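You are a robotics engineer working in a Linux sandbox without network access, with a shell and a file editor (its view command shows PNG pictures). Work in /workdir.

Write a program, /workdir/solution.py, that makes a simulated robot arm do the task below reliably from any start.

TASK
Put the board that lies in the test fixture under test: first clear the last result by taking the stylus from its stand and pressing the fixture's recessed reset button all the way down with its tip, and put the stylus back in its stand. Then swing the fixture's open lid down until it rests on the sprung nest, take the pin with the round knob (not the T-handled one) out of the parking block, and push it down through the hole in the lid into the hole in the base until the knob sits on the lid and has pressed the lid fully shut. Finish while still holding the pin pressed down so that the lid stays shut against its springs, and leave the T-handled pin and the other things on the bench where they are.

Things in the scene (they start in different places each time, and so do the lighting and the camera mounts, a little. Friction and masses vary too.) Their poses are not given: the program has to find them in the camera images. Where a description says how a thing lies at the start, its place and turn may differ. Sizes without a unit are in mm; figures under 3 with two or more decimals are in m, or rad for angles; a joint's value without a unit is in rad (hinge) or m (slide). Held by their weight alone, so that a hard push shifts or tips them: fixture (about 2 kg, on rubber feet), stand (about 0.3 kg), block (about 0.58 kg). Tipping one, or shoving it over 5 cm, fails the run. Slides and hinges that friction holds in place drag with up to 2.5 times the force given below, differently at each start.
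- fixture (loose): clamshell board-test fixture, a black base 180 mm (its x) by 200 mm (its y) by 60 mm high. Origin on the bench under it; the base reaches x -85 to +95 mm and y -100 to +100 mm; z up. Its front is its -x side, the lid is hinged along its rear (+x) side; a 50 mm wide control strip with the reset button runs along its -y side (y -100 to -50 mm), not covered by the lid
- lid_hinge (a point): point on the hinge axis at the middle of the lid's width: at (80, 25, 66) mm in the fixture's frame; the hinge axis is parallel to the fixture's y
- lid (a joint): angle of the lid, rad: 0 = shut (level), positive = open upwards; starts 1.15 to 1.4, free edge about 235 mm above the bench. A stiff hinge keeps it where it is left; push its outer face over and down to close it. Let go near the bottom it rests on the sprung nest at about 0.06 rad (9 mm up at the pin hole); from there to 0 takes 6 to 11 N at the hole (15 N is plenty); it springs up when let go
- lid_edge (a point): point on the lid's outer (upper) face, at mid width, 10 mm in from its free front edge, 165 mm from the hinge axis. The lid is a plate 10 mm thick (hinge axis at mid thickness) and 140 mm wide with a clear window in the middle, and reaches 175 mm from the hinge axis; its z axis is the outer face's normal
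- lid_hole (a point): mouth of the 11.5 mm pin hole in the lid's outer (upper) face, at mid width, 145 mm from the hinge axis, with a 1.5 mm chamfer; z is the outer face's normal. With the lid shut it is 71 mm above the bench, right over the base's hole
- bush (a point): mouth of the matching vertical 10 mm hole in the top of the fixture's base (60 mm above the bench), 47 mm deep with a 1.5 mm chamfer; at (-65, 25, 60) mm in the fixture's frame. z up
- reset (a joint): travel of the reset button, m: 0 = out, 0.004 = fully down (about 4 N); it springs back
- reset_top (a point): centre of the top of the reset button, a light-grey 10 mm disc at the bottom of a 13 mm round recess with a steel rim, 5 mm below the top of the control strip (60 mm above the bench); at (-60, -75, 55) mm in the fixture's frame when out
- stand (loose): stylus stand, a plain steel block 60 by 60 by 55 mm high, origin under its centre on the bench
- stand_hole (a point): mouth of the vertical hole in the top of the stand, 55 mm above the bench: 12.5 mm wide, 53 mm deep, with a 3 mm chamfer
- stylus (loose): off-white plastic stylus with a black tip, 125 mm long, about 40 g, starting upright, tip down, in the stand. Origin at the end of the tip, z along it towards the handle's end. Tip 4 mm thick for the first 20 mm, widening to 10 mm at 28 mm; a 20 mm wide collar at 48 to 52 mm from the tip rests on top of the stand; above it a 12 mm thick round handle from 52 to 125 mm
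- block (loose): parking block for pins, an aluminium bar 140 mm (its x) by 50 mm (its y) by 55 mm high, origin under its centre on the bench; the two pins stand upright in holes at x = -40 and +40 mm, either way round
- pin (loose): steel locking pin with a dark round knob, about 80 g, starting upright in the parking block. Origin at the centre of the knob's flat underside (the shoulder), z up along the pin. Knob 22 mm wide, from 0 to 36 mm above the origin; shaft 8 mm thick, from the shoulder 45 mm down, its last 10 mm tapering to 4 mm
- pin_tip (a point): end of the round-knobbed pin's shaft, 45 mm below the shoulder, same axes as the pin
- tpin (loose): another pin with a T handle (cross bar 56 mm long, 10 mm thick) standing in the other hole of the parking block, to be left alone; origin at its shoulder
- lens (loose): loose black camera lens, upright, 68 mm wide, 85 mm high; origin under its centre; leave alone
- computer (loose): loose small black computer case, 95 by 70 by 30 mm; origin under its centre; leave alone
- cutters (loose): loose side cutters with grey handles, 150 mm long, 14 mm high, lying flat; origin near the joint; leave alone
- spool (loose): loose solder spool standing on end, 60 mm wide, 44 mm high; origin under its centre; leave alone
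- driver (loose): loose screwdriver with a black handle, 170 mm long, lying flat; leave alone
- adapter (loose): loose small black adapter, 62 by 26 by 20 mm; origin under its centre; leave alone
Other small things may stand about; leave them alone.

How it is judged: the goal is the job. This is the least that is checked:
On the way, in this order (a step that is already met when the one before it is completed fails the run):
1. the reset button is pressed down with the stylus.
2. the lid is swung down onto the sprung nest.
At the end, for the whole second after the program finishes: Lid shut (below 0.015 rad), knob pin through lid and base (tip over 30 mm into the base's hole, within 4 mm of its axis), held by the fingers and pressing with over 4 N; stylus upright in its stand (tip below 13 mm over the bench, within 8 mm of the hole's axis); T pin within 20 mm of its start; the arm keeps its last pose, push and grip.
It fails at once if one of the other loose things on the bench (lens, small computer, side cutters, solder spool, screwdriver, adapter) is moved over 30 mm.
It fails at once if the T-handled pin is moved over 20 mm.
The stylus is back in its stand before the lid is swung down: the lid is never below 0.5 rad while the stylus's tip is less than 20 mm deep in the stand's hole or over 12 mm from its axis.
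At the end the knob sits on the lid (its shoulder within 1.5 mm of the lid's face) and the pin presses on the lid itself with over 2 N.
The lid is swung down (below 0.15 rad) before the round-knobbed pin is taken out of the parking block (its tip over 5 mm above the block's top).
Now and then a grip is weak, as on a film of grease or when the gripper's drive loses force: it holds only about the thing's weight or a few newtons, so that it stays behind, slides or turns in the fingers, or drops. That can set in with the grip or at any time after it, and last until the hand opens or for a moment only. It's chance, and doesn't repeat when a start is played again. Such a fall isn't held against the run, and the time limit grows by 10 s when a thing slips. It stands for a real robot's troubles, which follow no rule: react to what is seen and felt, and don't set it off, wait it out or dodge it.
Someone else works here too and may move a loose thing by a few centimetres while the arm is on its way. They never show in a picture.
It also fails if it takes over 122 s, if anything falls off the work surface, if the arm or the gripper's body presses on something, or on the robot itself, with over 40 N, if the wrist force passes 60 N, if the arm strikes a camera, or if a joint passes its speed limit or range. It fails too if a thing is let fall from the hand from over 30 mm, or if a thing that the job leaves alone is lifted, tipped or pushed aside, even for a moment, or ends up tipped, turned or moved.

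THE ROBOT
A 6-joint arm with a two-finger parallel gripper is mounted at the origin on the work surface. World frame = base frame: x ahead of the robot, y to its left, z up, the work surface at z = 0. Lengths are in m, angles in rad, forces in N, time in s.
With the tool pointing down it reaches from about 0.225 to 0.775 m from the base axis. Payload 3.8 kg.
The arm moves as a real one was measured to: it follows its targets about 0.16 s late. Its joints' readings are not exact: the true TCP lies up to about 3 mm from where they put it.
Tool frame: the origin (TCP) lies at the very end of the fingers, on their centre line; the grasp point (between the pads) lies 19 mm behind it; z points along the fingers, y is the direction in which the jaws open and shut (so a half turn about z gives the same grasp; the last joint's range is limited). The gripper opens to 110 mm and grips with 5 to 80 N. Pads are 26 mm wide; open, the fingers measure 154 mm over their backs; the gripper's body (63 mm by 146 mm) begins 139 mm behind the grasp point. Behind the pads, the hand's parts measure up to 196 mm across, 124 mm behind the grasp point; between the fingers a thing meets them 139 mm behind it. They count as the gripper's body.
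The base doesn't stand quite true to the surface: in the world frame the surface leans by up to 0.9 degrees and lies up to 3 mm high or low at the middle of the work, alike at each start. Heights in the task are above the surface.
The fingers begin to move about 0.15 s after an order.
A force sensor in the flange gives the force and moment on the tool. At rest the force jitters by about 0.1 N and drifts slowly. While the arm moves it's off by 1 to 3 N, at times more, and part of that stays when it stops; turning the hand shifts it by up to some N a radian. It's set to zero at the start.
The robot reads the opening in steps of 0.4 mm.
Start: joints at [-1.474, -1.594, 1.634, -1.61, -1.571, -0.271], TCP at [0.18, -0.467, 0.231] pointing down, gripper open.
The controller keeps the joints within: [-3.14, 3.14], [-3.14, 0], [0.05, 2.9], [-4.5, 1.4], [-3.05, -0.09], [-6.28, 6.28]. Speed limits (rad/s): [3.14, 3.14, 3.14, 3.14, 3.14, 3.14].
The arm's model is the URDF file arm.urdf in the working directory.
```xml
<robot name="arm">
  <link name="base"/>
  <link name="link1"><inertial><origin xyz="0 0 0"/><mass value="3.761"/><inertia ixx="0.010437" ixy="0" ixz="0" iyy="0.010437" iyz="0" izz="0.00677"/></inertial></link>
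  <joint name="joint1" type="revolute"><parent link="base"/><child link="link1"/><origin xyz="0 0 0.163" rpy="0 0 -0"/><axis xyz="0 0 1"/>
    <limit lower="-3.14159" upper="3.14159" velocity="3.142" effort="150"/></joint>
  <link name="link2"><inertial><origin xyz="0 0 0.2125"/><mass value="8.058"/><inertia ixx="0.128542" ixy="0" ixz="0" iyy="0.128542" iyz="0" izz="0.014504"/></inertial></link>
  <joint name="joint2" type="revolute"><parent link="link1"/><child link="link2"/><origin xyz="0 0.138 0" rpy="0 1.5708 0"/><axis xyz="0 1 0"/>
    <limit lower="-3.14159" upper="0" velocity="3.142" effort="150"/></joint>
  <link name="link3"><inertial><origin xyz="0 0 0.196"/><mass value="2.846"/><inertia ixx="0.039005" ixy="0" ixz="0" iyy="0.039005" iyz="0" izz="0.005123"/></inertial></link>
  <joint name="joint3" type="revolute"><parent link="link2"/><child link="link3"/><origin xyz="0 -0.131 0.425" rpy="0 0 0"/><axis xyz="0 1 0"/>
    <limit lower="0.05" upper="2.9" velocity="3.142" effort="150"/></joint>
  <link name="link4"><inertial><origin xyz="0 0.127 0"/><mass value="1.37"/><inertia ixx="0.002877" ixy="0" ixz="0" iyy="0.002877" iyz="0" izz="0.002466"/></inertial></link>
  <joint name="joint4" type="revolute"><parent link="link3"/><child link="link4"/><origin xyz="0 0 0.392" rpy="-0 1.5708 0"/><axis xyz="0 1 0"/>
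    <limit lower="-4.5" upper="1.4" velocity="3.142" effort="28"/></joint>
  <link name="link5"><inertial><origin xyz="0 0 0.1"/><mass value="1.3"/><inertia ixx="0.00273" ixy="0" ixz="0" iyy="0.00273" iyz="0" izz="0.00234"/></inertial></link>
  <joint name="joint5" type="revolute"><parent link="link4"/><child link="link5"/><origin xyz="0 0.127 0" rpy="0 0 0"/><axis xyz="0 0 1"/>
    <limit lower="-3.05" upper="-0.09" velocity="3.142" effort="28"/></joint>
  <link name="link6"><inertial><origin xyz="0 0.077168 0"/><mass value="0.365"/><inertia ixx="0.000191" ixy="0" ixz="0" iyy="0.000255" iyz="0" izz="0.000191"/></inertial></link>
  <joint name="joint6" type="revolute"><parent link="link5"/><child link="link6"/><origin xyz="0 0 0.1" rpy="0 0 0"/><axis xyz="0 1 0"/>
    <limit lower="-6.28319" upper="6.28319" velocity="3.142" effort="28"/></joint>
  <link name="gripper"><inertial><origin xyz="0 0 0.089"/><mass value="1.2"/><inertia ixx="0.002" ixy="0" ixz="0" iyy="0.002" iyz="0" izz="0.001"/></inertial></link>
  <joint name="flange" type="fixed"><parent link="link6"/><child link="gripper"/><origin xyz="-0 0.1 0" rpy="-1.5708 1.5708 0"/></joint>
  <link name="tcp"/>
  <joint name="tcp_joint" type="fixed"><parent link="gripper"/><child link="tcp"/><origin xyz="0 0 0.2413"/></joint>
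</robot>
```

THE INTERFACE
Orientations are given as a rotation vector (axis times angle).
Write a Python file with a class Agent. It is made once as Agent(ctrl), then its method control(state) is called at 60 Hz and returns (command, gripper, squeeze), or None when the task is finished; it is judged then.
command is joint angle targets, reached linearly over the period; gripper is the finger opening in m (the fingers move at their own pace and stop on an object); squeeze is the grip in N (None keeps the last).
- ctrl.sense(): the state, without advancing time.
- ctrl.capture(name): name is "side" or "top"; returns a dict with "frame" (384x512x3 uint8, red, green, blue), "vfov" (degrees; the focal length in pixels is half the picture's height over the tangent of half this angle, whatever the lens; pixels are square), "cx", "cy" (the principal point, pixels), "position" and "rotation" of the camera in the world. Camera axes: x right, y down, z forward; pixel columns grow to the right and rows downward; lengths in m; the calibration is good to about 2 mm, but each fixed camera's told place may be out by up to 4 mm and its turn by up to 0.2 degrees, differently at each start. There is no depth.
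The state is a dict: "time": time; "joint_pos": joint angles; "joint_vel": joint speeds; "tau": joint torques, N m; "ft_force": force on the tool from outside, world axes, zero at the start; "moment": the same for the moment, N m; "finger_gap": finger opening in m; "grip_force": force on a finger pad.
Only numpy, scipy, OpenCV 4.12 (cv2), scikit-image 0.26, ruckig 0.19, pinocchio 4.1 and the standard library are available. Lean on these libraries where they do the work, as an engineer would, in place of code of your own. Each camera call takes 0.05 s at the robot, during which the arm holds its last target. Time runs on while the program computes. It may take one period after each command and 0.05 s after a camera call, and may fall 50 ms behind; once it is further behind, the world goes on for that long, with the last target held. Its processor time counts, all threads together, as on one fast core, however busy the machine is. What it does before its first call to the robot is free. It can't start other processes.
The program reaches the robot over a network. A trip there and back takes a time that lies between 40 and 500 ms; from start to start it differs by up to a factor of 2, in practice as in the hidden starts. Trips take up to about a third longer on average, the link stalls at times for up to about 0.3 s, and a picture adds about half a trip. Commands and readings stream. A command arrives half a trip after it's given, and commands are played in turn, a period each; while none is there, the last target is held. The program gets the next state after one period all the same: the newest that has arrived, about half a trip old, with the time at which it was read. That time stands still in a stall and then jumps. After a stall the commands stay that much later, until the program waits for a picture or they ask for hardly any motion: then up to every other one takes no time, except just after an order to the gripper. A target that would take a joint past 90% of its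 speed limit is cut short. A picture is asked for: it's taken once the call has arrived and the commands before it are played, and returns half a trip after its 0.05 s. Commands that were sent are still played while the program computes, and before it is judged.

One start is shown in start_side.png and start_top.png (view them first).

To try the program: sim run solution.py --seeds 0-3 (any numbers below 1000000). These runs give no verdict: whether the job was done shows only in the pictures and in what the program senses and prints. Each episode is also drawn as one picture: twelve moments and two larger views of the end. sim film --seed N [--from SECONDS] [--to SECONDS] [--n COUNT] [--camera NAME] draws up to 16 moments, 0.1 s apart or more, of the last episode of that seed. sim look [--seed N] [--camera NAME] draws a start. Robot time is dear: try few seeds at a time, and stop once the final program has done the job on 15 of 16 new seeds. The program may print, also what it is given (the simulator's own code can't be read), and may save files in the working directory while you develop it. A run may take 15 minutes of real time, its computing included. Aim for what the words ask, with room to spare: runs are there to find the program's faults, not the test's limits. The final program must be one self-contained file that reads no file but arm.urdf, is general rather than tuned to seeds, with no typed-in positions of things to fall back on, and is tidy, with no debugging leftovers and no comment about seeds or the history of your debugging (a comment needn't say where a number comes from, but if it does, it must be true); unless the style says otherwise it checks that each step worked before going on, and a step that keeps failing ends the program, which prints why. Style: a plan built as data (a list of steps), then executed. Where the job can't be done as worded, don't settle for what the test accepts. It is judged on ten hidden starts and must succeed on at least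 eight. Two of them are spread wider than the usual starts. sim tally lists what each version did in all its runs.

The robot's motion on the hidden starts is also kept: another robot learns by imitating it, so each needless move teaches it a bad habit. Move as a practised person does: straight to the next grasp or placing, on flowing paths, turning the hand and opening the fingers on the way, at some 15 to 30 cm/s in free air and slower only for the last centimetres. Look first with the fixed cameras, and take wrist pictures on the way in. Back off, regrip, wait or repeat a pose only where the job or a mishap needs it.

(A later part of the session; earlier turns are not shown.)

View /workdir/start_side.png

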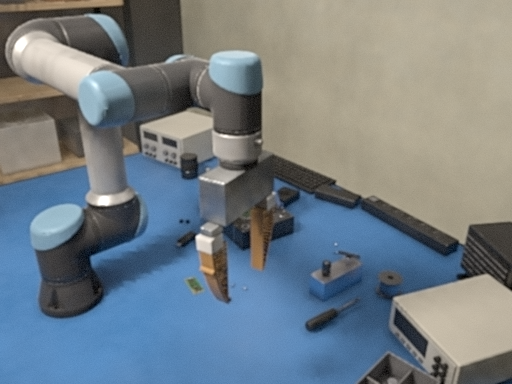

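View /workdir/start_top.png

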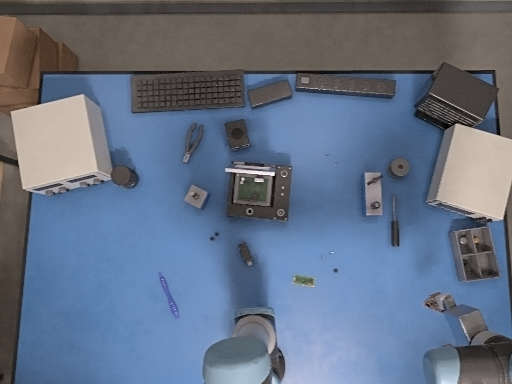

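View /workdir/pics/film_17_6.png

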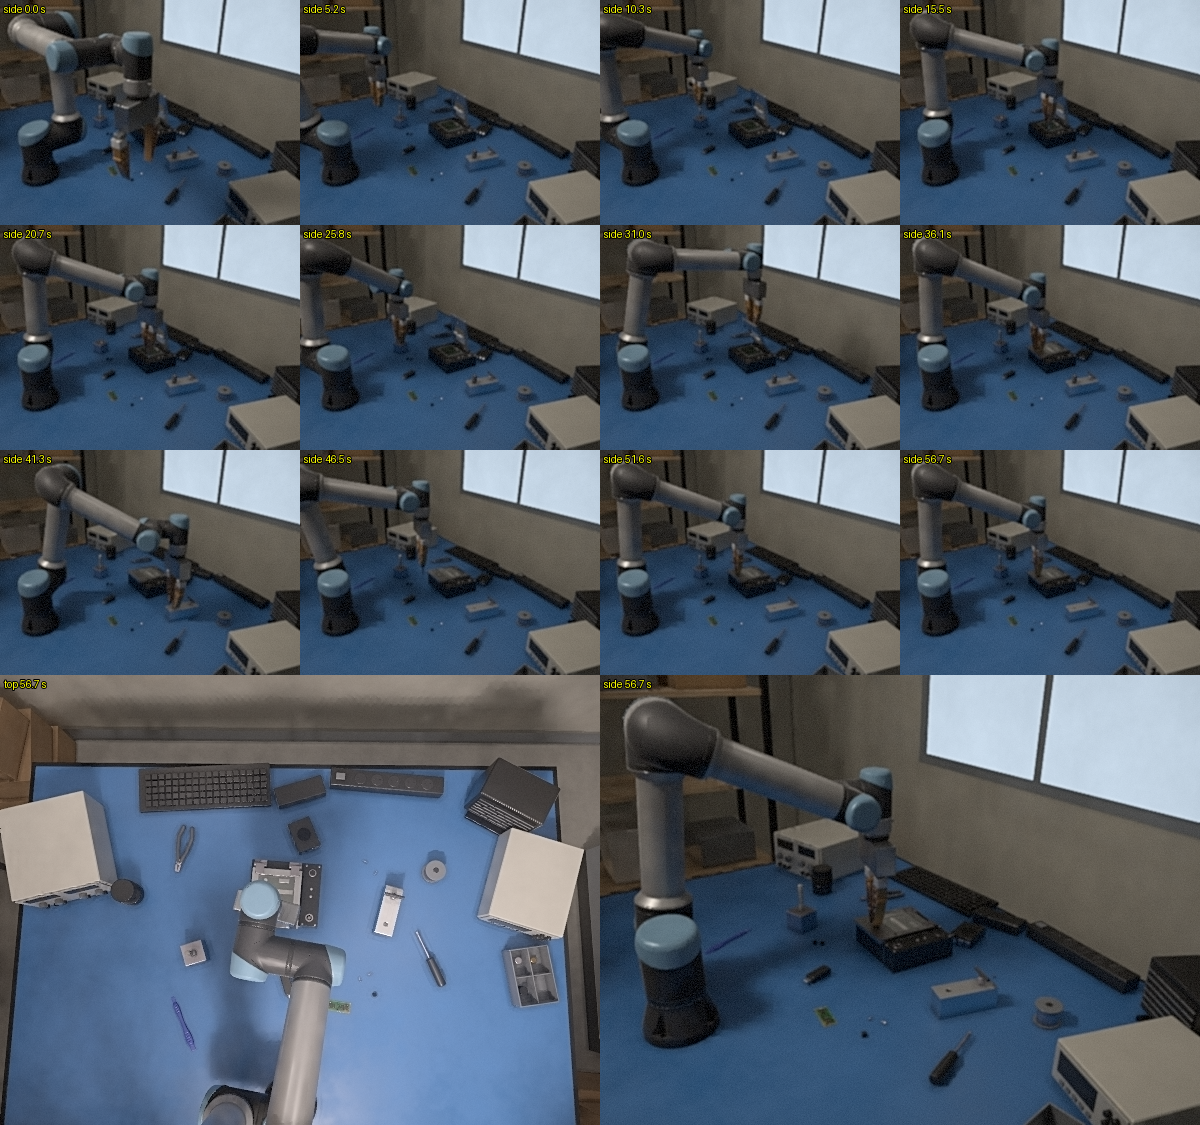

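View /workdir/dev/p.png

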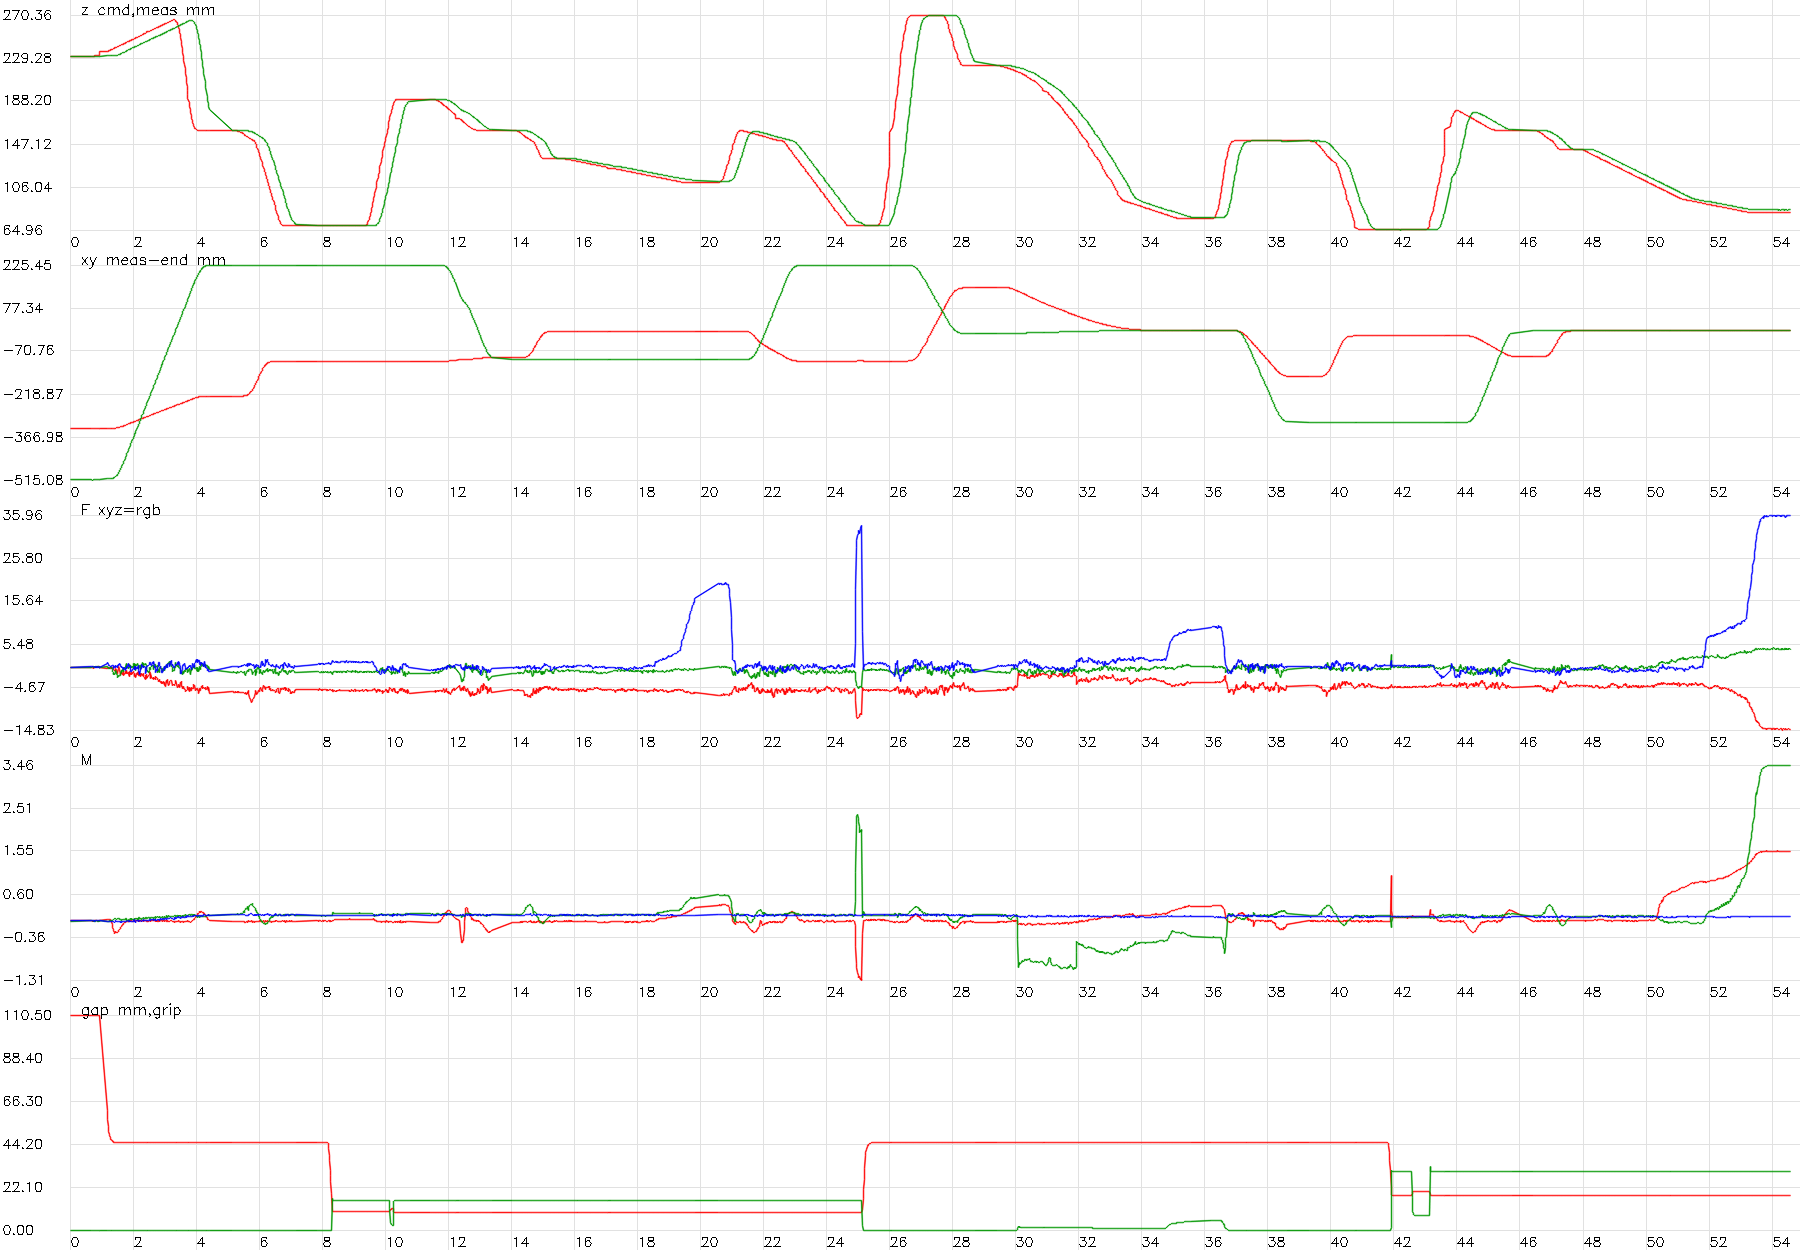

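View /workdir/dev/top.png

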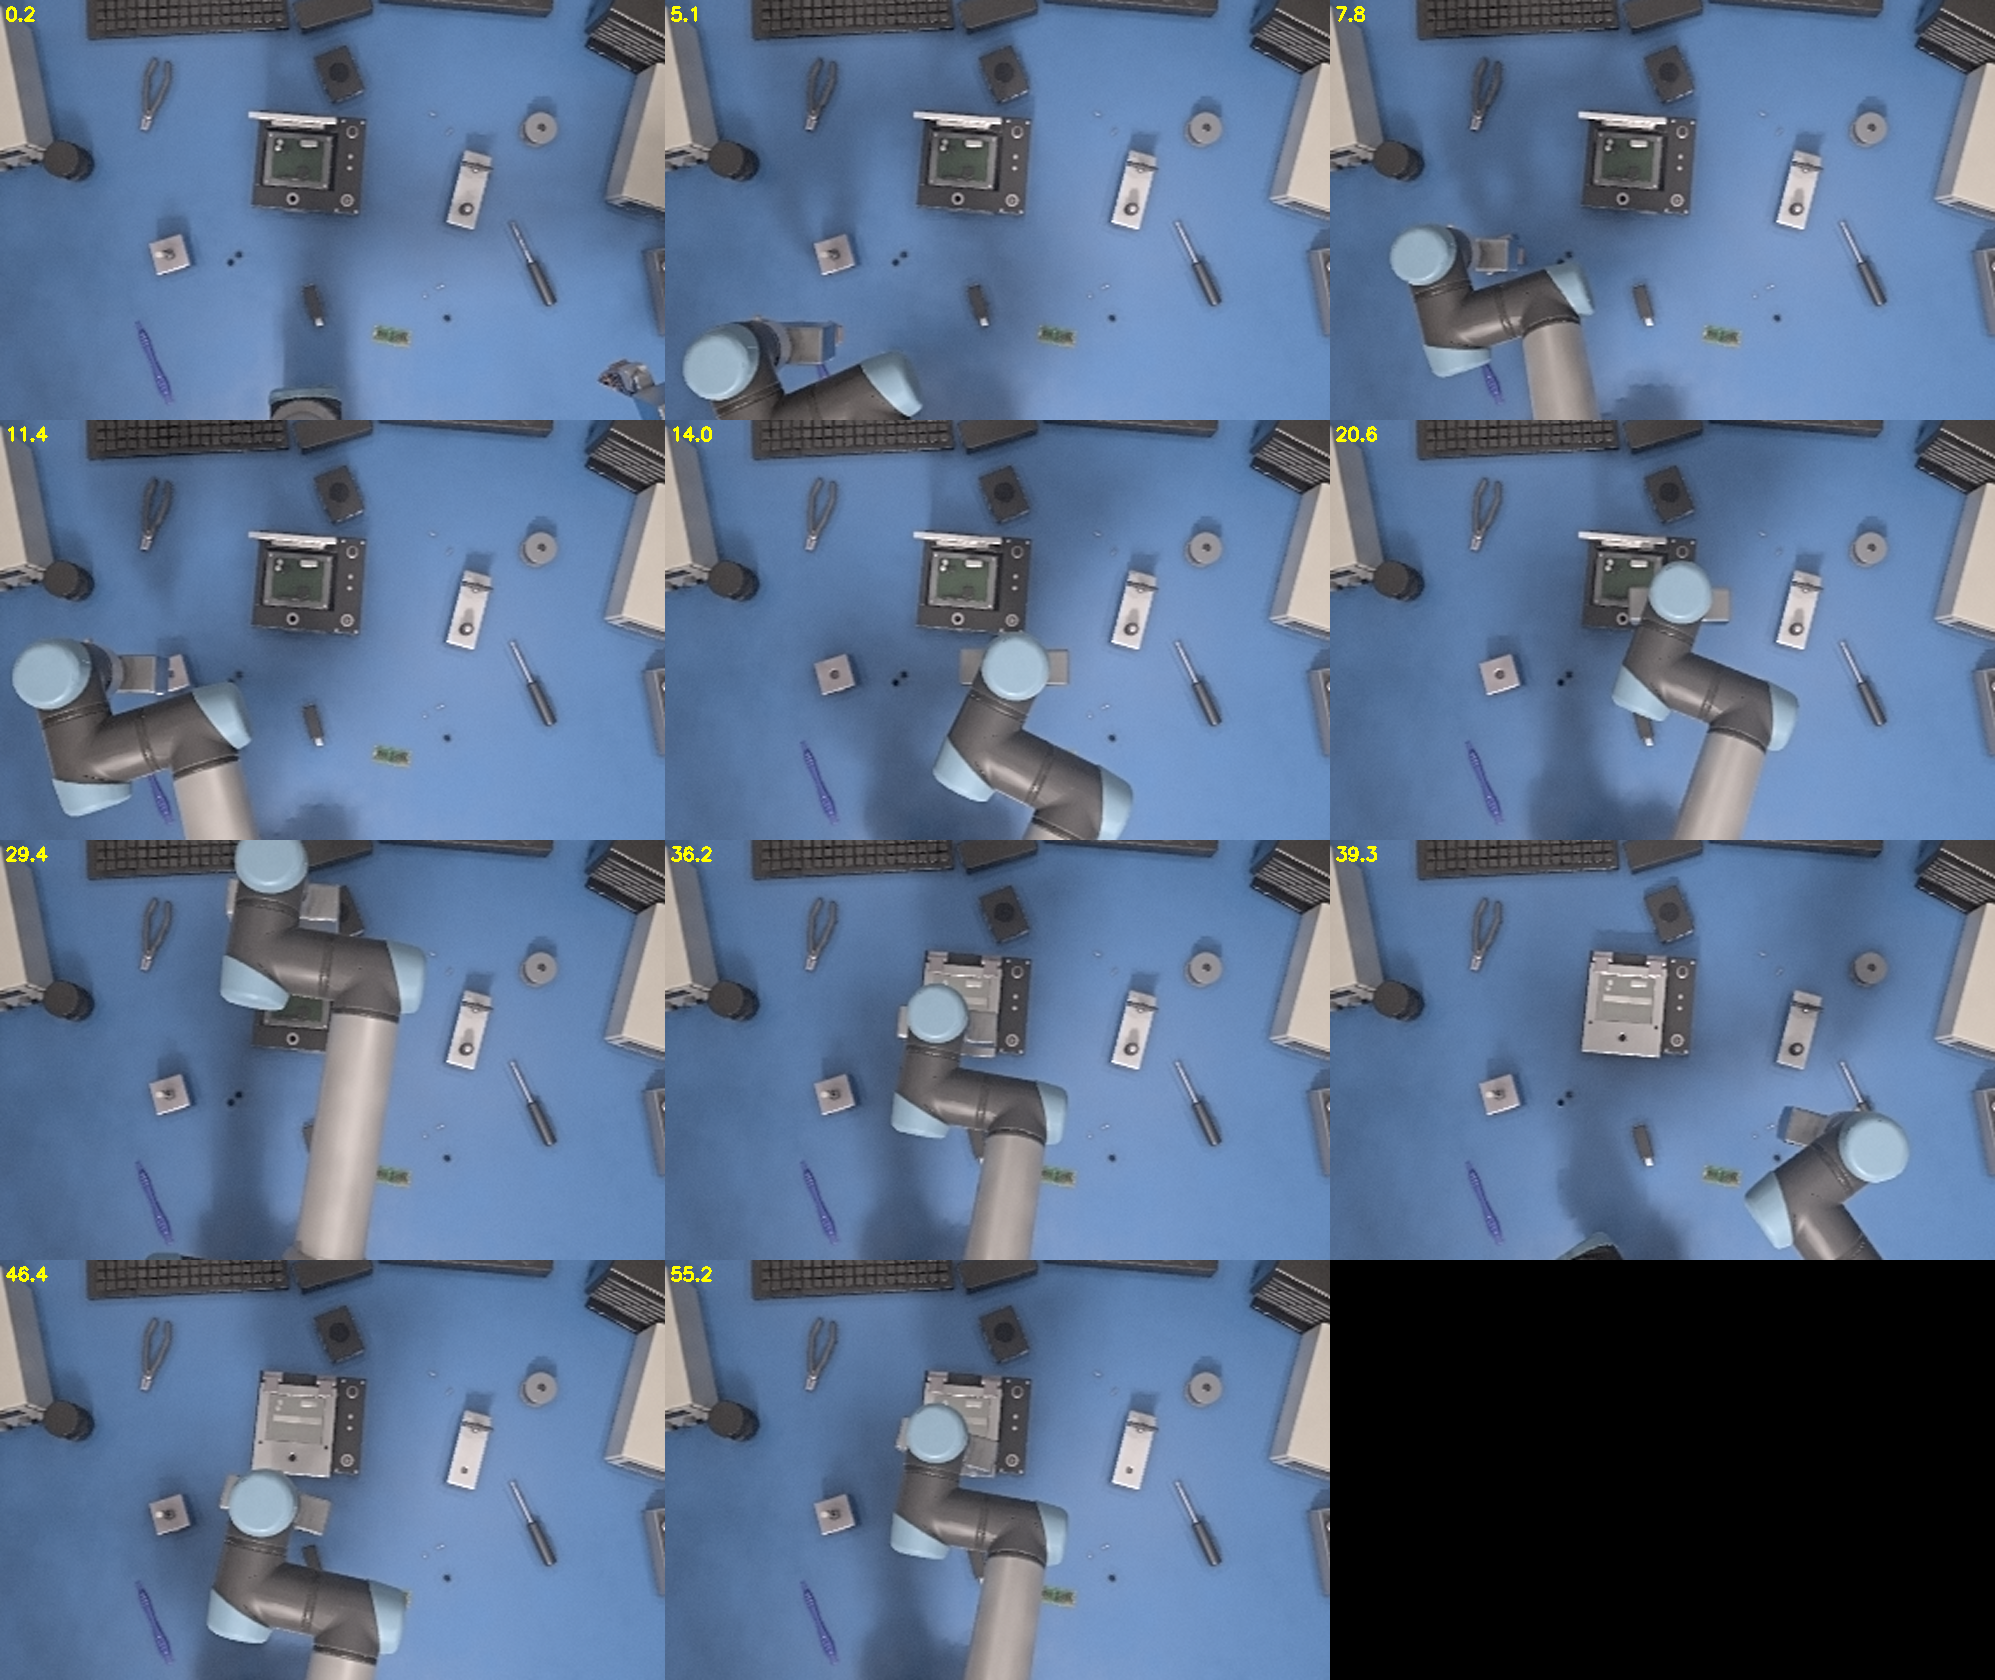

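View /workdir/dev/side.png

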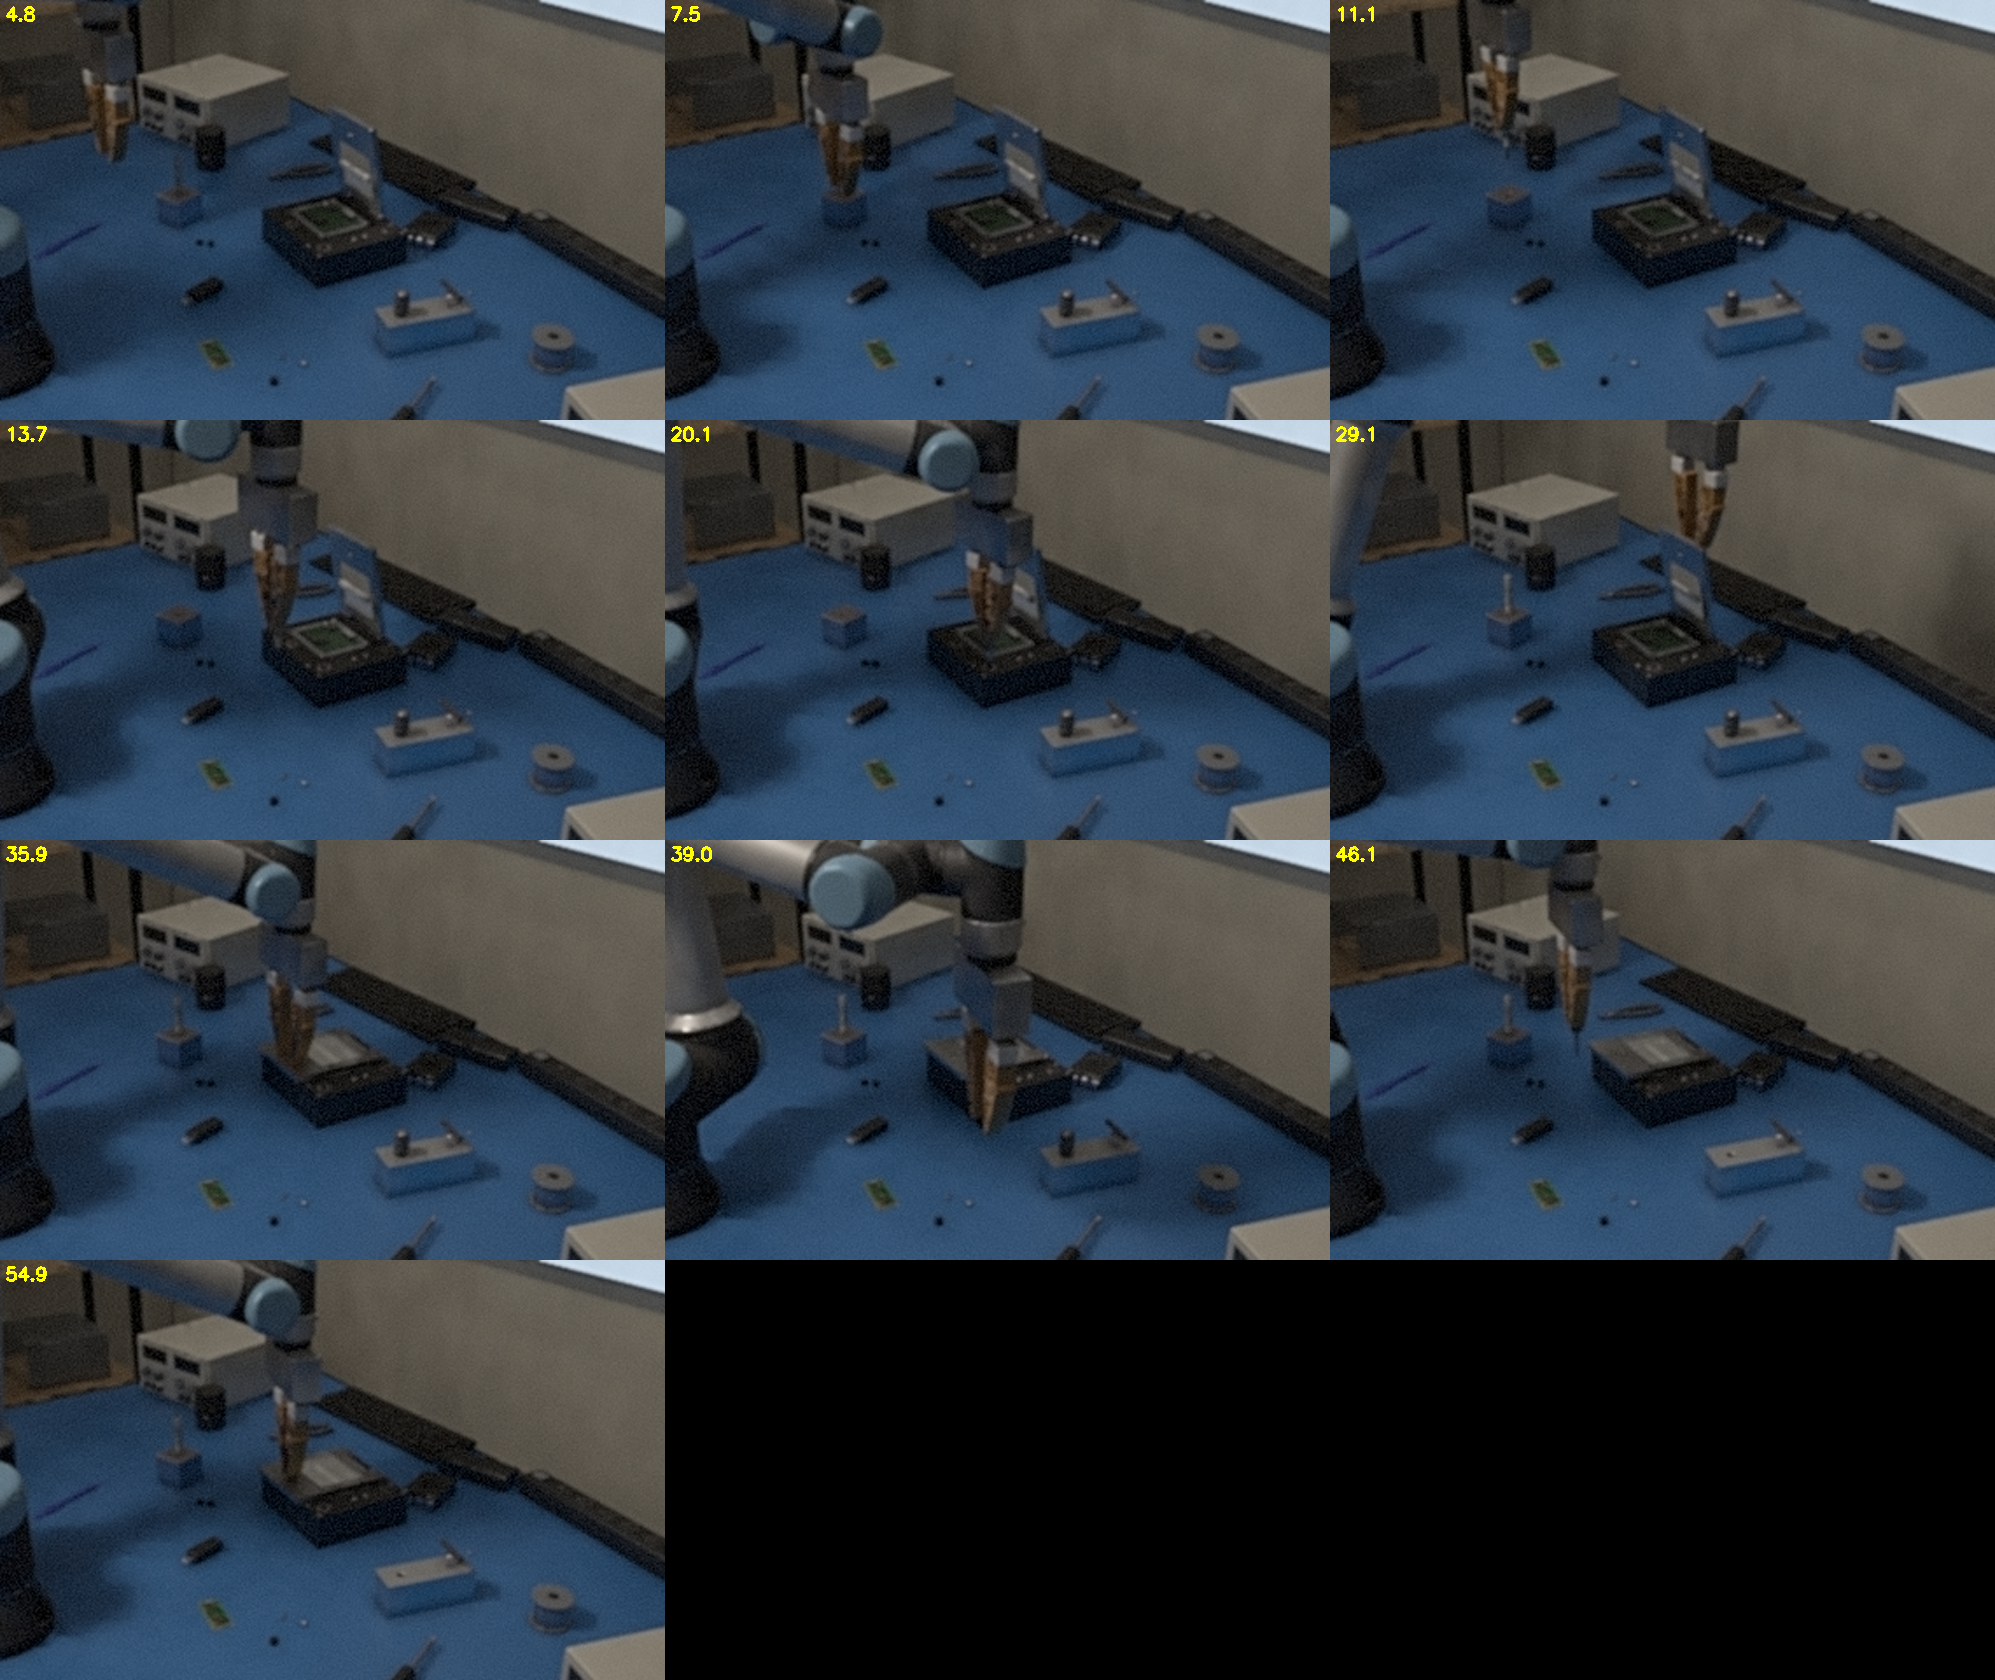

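```bash
cd /workdir; cat > dev/tab.py <<'E'
import sys,pickle,numpy as np
r=np.array(pickle.load(open(f'/workdir/dev/data/run{sys.argv[1]}.pkl','rb'))['rows'])
for a in sys.argv[2:]:
    t0,t1,k=map(float,a.split(',')); print('t zc | x y z | F | M | gap grip')
    for x in r[(r[:,0]>=t0)&(r[:,0]<=t1)][::int(k)]: print('%.2f %.1f | %.1f %.1f %.1f | %.1f %.1f %.1f | %.2f %.2f %.3f | %.1f %.1f'%(x[0],*x[3:7]*1e3,*x[7:13],x[13]*1e3,x[14]))
E
python3 dev/tab.py 6 8.05,8.4,2 9.9,10.3,2 18.2,21.2,5 24.7,25.2,3 34.4,35.9,8 41.7,41.9,1 42.4,43.2,6 51.5,54,6
```

```text
t zc | x y z | F | M | gap grip
8.05 69.0 | 411.7 273.6 69.0 | -5.3 -1.1 0.9 | -0.00 0.12 0.119 | 45.0 0.0
8.08 69.0 | 411.7 273.6 69.0 | -5.3 -1.2 0.7 | 0.00 0.12 0.124 | 45.0 0.0
8.12 69.0 | 411.7 273.6 69.0 | -5.3 -1.3 0.8 | -0.00 0.12 0.132 | 45.0 0.0
8.16 69.0 | 411.7 273.6 69.0 | -5.4 -1.0 0.9 | -0.00 0.12 0.124 | 45.0 0.0
8.19 69.0 | 411.7 273.6 69.0 | -5.4 -1.2 1.0 | 0.00 0.12 0.124 | 44.3 0.0
8.22 69.0 | 411.7 273.6 69.0 | -5.3 -1.1 0.8 | -0.00 0.12 0.120 | 38.1 0.0
8.25 69.0 | 411.7 273.6 69.0 | -5.3 -1.1 0.7 | -0.00 0.12 0.121 | 30.8 0.0
8.27 69.0 | 411.7 273.6 69.0 | -5.3 -1.3 0.9 | 0.00 0.12 0.122 | 25.0 0.0
8.32 69.0 | 411.7 273.6 69.0 | -5.2 -1.7 1.6 | 0.00 0.11 0.130 | 9.6 16.0
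8.36 69.0 | 411.7 273.6 69.0 | -5.7 -1.2 1.3 | 0.02 0.18 0.124 | 9.6 15.0
8.38 69.0 | 411.7 273.6 69.0 | -5.4 -1.1 1.3 | 0.02 0.17 0.121 | 9.6 15.0
t zc | x y z | F | M | gap grip
9.90 135.2 | 411.6 273.5 81.4 | -5.5 -0.1 -0.6 | -0.01 0.14 0.129 | 9.6 15.0
9.93 140.2 | 411.6 273.5 84.2 | -6.3 -0.4 -0.6 | -0.00 0.15 0.146 | 9.6 15.0
9.97 145.2 | 411.7 273.6 90.3 | -5.7 -0.5 -1.5 | -0.01 0.14 0.144 | 9.6 15.0
10.01 150.2 | 411.7 273.6 94.7 | -5.5 -0.9 -0.7 | -0.01 0.13 0.129 | 9.6 15.0
10.04 155.2 | 411.8 273.6 99.2 | -5.3 -0.5 -0.4 | 0.00 0.13 0.133 | 9.6 15.0
10.07 160.2 | 411.8 273.6 104.0 | -5.6 -0.5 0.1 | -0.01 0.14 0.134 | 9.6 15.0
10.09 165.2 | 411.8 273.6 106.4 | -6.1 -0.6 0.1 | -0.02 0.15 0.139 | 9.6 15.0
10.12 170.2 | 411.9 273.6 111.2 | -5.0 -1.1 0.1 | -0.01 0.14 0.121 | 9.6 15.0
10.18 175.0 | 411.9 273.6 118.6 | -5.1 -1.1 -0.3 | -0.01 0.15 0.132 | 10.8 3.7
10.21 179.4 | 411.9 273.6 123.6 | -5.6 -1.8 -0.2 | -0.02 0.14 0.128 | 11.2 2.7
10.24 183.2 | 411.9 273.7 128.5 | -5.2 -1.4 0.3 | -0.02 0.14 0.109 | 11.2 2.4
10.28 186.2 | 411.9 273.6 133.5 | -5.1 -1.1 -0.2 | -0.03 0.15 0.111 | 9.6 14.6
10.30 188.1 | 411.9 273.7 137.2 | -5.1 -1.4 -0.5 | -0.02 0.14 0.131 | 9.2 15.0
t zc | x y z | F | M | gap grip
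18.20 118.0 | 514.4 -51.5 121.0 | -5.5 -0.8 0.1 | -0.00 0.14 0.140 | 9.2 15.0
18.28 117.5 | 514.4 -51.5 120.5 | -5.5 -0.9 0.2 | -0.00 0.13 0.140 | 9.2 15.0
18.37 117.0 | 514.4 -51.5 120.0 | -5.8 -0.9 0.4 | -0.01 0.14 0.139 | 9.2 15.0
18.45 116.5 | 514.4 -51.5 119.5 | -5.5 -1.1 0.3 | -0.01 0.13 0.132 | 9.2 15.0
18.52 116.0 | 514.4 -51.5 119.1 | -5.2 -0.6 0.4 | -0.01 0.12 0.132 | 9.2 15.0
18.62 115.5 | 514.4 -51.5 118.6 | -5.6 -0.8 1.4 | 0.03 0.16 0.141 | 9.2 15.0
18.68 115.0 | 514.4 -51.5 118.2 | -5.5 -1.1 1.7 | 0.04 0.17 0.131 | 9.2 15.0
18.78 114.5 | 514.5 -51.5 117.6 | -5.3 -1.0 1.9 | 0.05 0.19 0.127 | 9.2 15.0
18.86 114.0 | 514.5 -51.5 117.2 | -5.7 -1.2 1.9 | 0.06 0.21 0.128 | 9.2 15.0
18.94 113.5 | 514.5 -51.5 116.7 | -5.9 -0.7 2.4 | 0.07 0.21 0.132 | 9.2 15.0
19.02 113.0 | 514.5 -51.5 116.3 | -5.7 -1.0 2.5 | 0.08 0.22 0.122 | 9.2 15.0
19.11 112.5 | 514.5 -51.5 115.8 | -5.5 -0.9 3.0 | 0.09 0.22 0.130 | 9.2 15.0
19.20 112.0 | 514.6 -51.5 115.3 | -5.4 -0.5 3.3 | 0.11 0.23 0.130 | 9.2 15.0
19.28 111.5 | 514.5 -51.5 114.8 | -5.3 -0.5 3.8 | 0.12 0.23 0.123 | 9.2 15.0
19.37 111.0 | 514.6 -51.5 114.3 | -5.4 -0.6 4.0 | 0.13 0.24 0.124 | 9.2 15.0
19.45 110.5 | 514.7 -51.5 114.0 | -5.5 -0.7 6.9 | 0.16 0.32 0.120 | 9.2 15.0
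19.53 110.1 | 514.8 -51.6 113.6 | -6.0 -0.6 8.9 | 0.18 0.40 0.127 | 9.2 15.0
19.59 110.1 | 514.8 -51.6 113.4 | -5.8 -0.7 10.4 | 0.20 0.44 0.121 | 9.2 15.0
19.70 110.1 | 515.0 -51.7 112.9 | -6.2 -0.5 13.3 | 0.23 0.51 0.124 | 9.2 15.0
19.78 110.1 | 515.2 -51.7 112.6 | -6.0 -0.5 15.2 | 0.27 0.51 0.122 | 9.2 15.0
20.61 110.2 | 515.5 -51.8 111.6 | -6.8 0.1 19.7 | 0.36 0.57 0.140 | 9.2 15.0
20.68 112.5 | 515.5 -51.8 111.6 | -6.4 0.3 19.6 | 0.36 0.57 0.142 | 9.2 15.0
20.77 118.9 | 515.5 -51.8 111.6 | -6.3 0.1 19.6 | 0.35 0.57 0.138 | 9.2 15.0
20.86 127.2 | 515.5 -51.8 111.6 | -6.5 -0.1 19.5 | 0.35 0.57 0.143 | 9.2 15.0
20.93 135.5 | 515.3 -51.8 111.8 | -6.3 -0.2 16.9 | 0.26 0.52 0.136 | 9.2 15.0
21.02 143.8 | 514.9 -51.6 113.0 | -5.7 -1.0 3.3 | 0.05 0.16 0.128 | 9.2 15.0
21.11 152.0 | 514.5 -51.5 117.6 | -4.7 -1.9 0.7 | -0.07 -0.02 0.110 | 9.2 15.0
21.19 158.1 | 514.4 -51.5 124.3 | -5.6 -1.3 -1.4 | -0.04 0.17 0.137 | 9.2 15.0
t zc | x y z | F | M | gap grip
24.71 69.1 | 411.7 273.6 82.4 | -6.2 -1.2 0.5 | -0.01 0.13 0.138 | 9.2 15.0
24.75 69.0 | 411.7 273.6 80.7 | -5.8 -0.8 0.2 | 0.01 0.14 0.137 | 9.2 15.0
24.81 69.0 | 411.7 273.6 78.4 | -6.2 -1.2 0.5 | -0.00 0.13 0.136 | 9.2 15.0
24.84 69.0 | 411.7 273.6 77.1 | -5.3 -0.8 0.3 | 0.01 0.11 0.124 | 9.2 15.0
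24.91 69.0 | 411.7 273.6 74.4 | -6.1 -1.3 5.5 | -0.11 0.43 0.121 | 9.2 15.0
24.96 69.0 | 412.3 273.7 73.3 | -11.1 -3.9 28.3 | -0.95 2.13 0.123 | 9.2 15.0
25.00 69.0 | 412.7 273.8 72.8 | -11.9 -5.0 31.5 | -1.21 2.28 0.128 | 9.2 15.0
25.05 69.0 | 413.0 273.9 72.2 | -11.1 -4.5 31.6 | -1.24 1.96 0.127 | 9.2 15.0
25.11 69.0 | 413.1 273.9 71.7 | -11.2 -4.7 33.4 | -1.30 1.98 0.124 | 9.2 15.0
25.16 69.0 | 412.6 273.8 70.7 | -5.4 -0.3 -0.5 | -0.00 0.18 0.140 | 16.2 0.0
25.19 69.0 | 412.0 273.7 69.8 | -5.2 -0.7 0.5 | 0.00 0.17 0.122 | 26.2 0.0
t zc | x y z | F | M | gap grip
34.40 83.4 | 518.6 48.5 88.2 | -2.7 0.1 1.8 | 0.15 -0.48 0.086 | 45.0 0.8
34.53 82.1 | 518.5 48.5 86.8 | -3.2 -0.1 1.7 | 0.15 -0.45 0.092 | 45.0 0.8
34.67 80.8 | 518.3 48.5 85.5 | -3.3 0.1 1.5 | 0.16 -0.44 0.098 | 45.0 0.8
34.80 79.5 | 518.2 48.5 84.2 | -3.8 -0.3 2.3 | 0.17 -0.44 0.106 | 45.0 1.3
34.93 78.1 | 518.3 48.5 83.2 | -4.3 -0.0 6.4 | 0.22 -0.25 0.110 | 45.0 3.3
35.06 76.8 | 518.2 48.5 82.0 | -4.4 -0.3 7.5 | 0.25 -0.25 0.103 | 45.0 3.5
35.19 75.7 | 518.0 48.6 80.8 | -4.1 0.2 8.1 | 0.28 -0.26 0.105 | 45.0 3.8
35.33 75.6 | 517.9 48.6 79.4 | -4.3 0.2 8.4 | 0.30 -0.27 0.105 | 45.0 4.1
35.47 75.6 | 517.8 48.6 78.1 | -3.7 0.4 8.8 | 0.32 -0.32 0.096 | 45.0 4.4
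t zc | x y z | F | M | gap grip
41.72 65.0 | 499.0 -268.0 65.0 | -4.9 -0.5 0.3 | -0.01 0.12 0.091 | 45.0 0.0
41.73 65.0 | 499.0 -268.0 65.0 | -4.9 -0.4 0.4 | -0.01 0.12 0.090 | 45.0 0.0
41.75 65.0 | 499.0 -268.0 65.0 | -4.8 -0.5 0.3 | -0.00 0.12 0.092 | 45.0 0.0
41.76 65.0 | 499.0 -267.9 65.0 | -4.7 -0.4 0.5 | -0.01 0.12 0.091 | 45.0 0.0
41.77 65.0 | 499.0 -268.0 65.0 | -4.8 -0.4 0.3 | -0.01 0.12 0.095 | 45.0 0.0
41.78 65.0 | 499.0 -268.0 65.0 | -4.8 -0.3 0.4 | -0.00 0.11 0.091 | 45.0 0.0
41.80 65.0 | 499.0 -268.0 65.0 | -4.9 -0.5 0.5 | -0.01 0.12 0.092 | 45.0 0.0
41.83 65.0 | 499.0 -268.0 65.0 | -4.9 -0.6 0.5 | -0.01 0.12 0.092 | 44.3 0.0
41.84 65.0 | 499.0 -268.0 65.0 | -4.8 -0.2 0.5 | -0.00 0.12 0.092 | 43.5 0.0
41.86 65.0 | 499.0 -268.0 65.0 | -4.7 -0.4 0.4 | -0.00 0.12 0.095 | 40.0 0.0
41.88 65.0 | 499.0 -268.0 65.0 | -4.8 -0.3 0.3 | -0.00 0.12 0.094 | 35.8 0.0
41.89 65.0 | 499.0 -267.9 65.0 | -4.9 -0.6 0.5 | -0.00 0.12 0.096 | 30.8 0.0
t zc | x y z | F | M | gap grip
42.40 65.0 | 499.0 -267.9 65.0 | -4.8 -0.1 0.3 | 0.07 0.09 0.100 | 17.7 30.0
42.50 65.0 | 499.0 -267.9 65.0 | -4.7 -0.1 0.4 | 0.07 0.09 0.102 | 17.7 30.0
42.60 65.0 | 499.0 -267.9 65.0 | -4.7 0.1 0.3 | 0.09 0.08 0.095 | 19.6 9.6
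42.70 65.0 | 499.1 -267.9 65.0 | -4.5 0.2 0.3 | 0.09 0.08 0.102 | 20.0 7.2
42.80 65.0 | 499.0 -267.9 65.0 | -4.6 0.2 0.5 | 0.10 0.09 0.097 | 20.0 7.2
42.90 65.0 | 499.0 -267.9 65.0 | -4.5 0.0 0.4 | 0.09 0.08 0.099 | 20.0 7.2
42.99 65.0 | 499.0 -267.9 65.0 | -4.7 0.3 0.3 | 0.10 0.08 0.093 | 20.0 7.2
43.10 67.4 | 499.0 -267.9 65.0 | -4.5 -0.1 0.6 | 0.09 0.09 0.098 | 20.0 7.2
43.17 76.8 | 499.0 -267.9 65.0 | -4.4 0.3 0.3 | 0.15 0.08 0.091 | 17.7 30.0
t zc | x y z | F | M | gap grip
51.50 92.4 | 516.6 48.5 94.9 | -4.2 2.3 -0.0 | 0.84 -0.06 0.088 | 17.7 30.0
51.59 91.8 | 516.6 48.5 94.2 | -3.9 2.5 -0.3 | 0.86 -0.05 0.100 | 17.7 30.0
51.70 91.2 | 516.6 48.6 93.5 | -4.0 2.3 0.1 | 0.88 -0.06 0.103 | 17.7 30.0
51.80 90.6 | 516.6 48.6 92.8 | -4.0 2.7 0.4 | 0.88 -0.04 0.098 | 17.7 30.0
51.88 90.0 | 516.8 48.5 92.6 | -4.7 2.3 4.4 | 0.87 0.08 0.109 | 17.7 30.0
51.98 89.4 | 517.0 48.5 92.3 | -4.7 2.4 7.0 | 0.87 0.19 0.092 | 17.7 30.0
52.09 88.8 | 517.0 48.5 91.6 | -5.0 2.8 7.4 | 0.90 0.23 0.096 | 17.7 30.0
52.19 88.2 | 517.0 48.5 91.1 | -4.4 2.3 7.4 | 0.91 0.27 0.084 | 17.7 30.0
52.30 87.6 | 517.0 48.5 90.4 | -4.5 2.5 8.0 | 0.93 0.26 0.082 | 17.7 30.0
52.40 87.0 | 517.0 48.5 89.9 | -5.3 2.2 8.3 | 0.95 0.36 0.077 | 17.7 30.0
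52.50 86.4 | 517.0 48.5 89.3 | -4.8 2.0 8.6 | 0.96 0.35 0.075 | 17.7 30.0
52.60 85.8 | 517.0 48.5 88.7 | -5.2 2.5 9.1 | 0.99 0.40 0.085 | 17.7 30.0
52.69 85.2 | 517.0 48.5 88.2 | -5.5 3.1 9.5 | 1.04 0.49 0.093 | 17.7 30.0
52.79 84.6 | 517.0 48.5 87.6 | -5.8 3.1 9.3 | 1.07 0.57 0.095 | 17.7 30.0
52.90 84.0 | 517.0 48.5 86.9 | -6.5 3.3 10.2 | 1.12 0.73 0.106 | 17.7 30.0
53.00 83.4 | 517.0 48.6 86.3 | -6.7 3.5 10.4 | 1.16 0.84 0.099 | 17.7 30.0
53.08 82.8 | 517.0 48.6 85.8 | -7.1 3.5 11.0 | 1.20 0.94 0.108 | 17.7 30.0
53.20 82.2 | 517.0 48.6 85.2 | -7.4 3.4 12.1 | 1.24 1.11 0.094 | 17.7 30.0
53.28 81.9 | 517.1 48.6 84.9 | -9.0 3.6 17.9 | 1.29 1.61 0.088 | 17.7 30.1
53.39 81.9 | 517.3 48.6 84.6 | -10.4 3.8 24.0 | 1.39 2.15 0.094 | 17.7 30.1
53.50 81.9 | 517.5 48.5 84.4 | -12.7 4.4 30.3 | 1.49 2.85 0.091 | 17.7 30.1
53.60 81.9 | 517.6 48.5 84.2 | -13.9 4.3 34.3 | 1.52 3.20 0.097 | 17.7 30.1
53.70 81.9 | 517.7 48.5 84.1 | -14.4 4.3 35.5 | 1.54 3.39 0.095 | 17.7 30.1
53.80 81.9 | 517.6 48.5 84.1 | -14.6 4.3 35.6 | 1.54 3.42 0.094 | 17.7 30.1
53.88 81.9 | 517.7 48.5 84.1 | -14.6 4.3 35.7 | 1.54 3.45 0.102 | 17.7 30.1
54.00 81.9 | 517.7 48.5 84.1 | -14.7 4.2 35.9 | 1.55 3.45 0.091 | 17.7 30.1
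```

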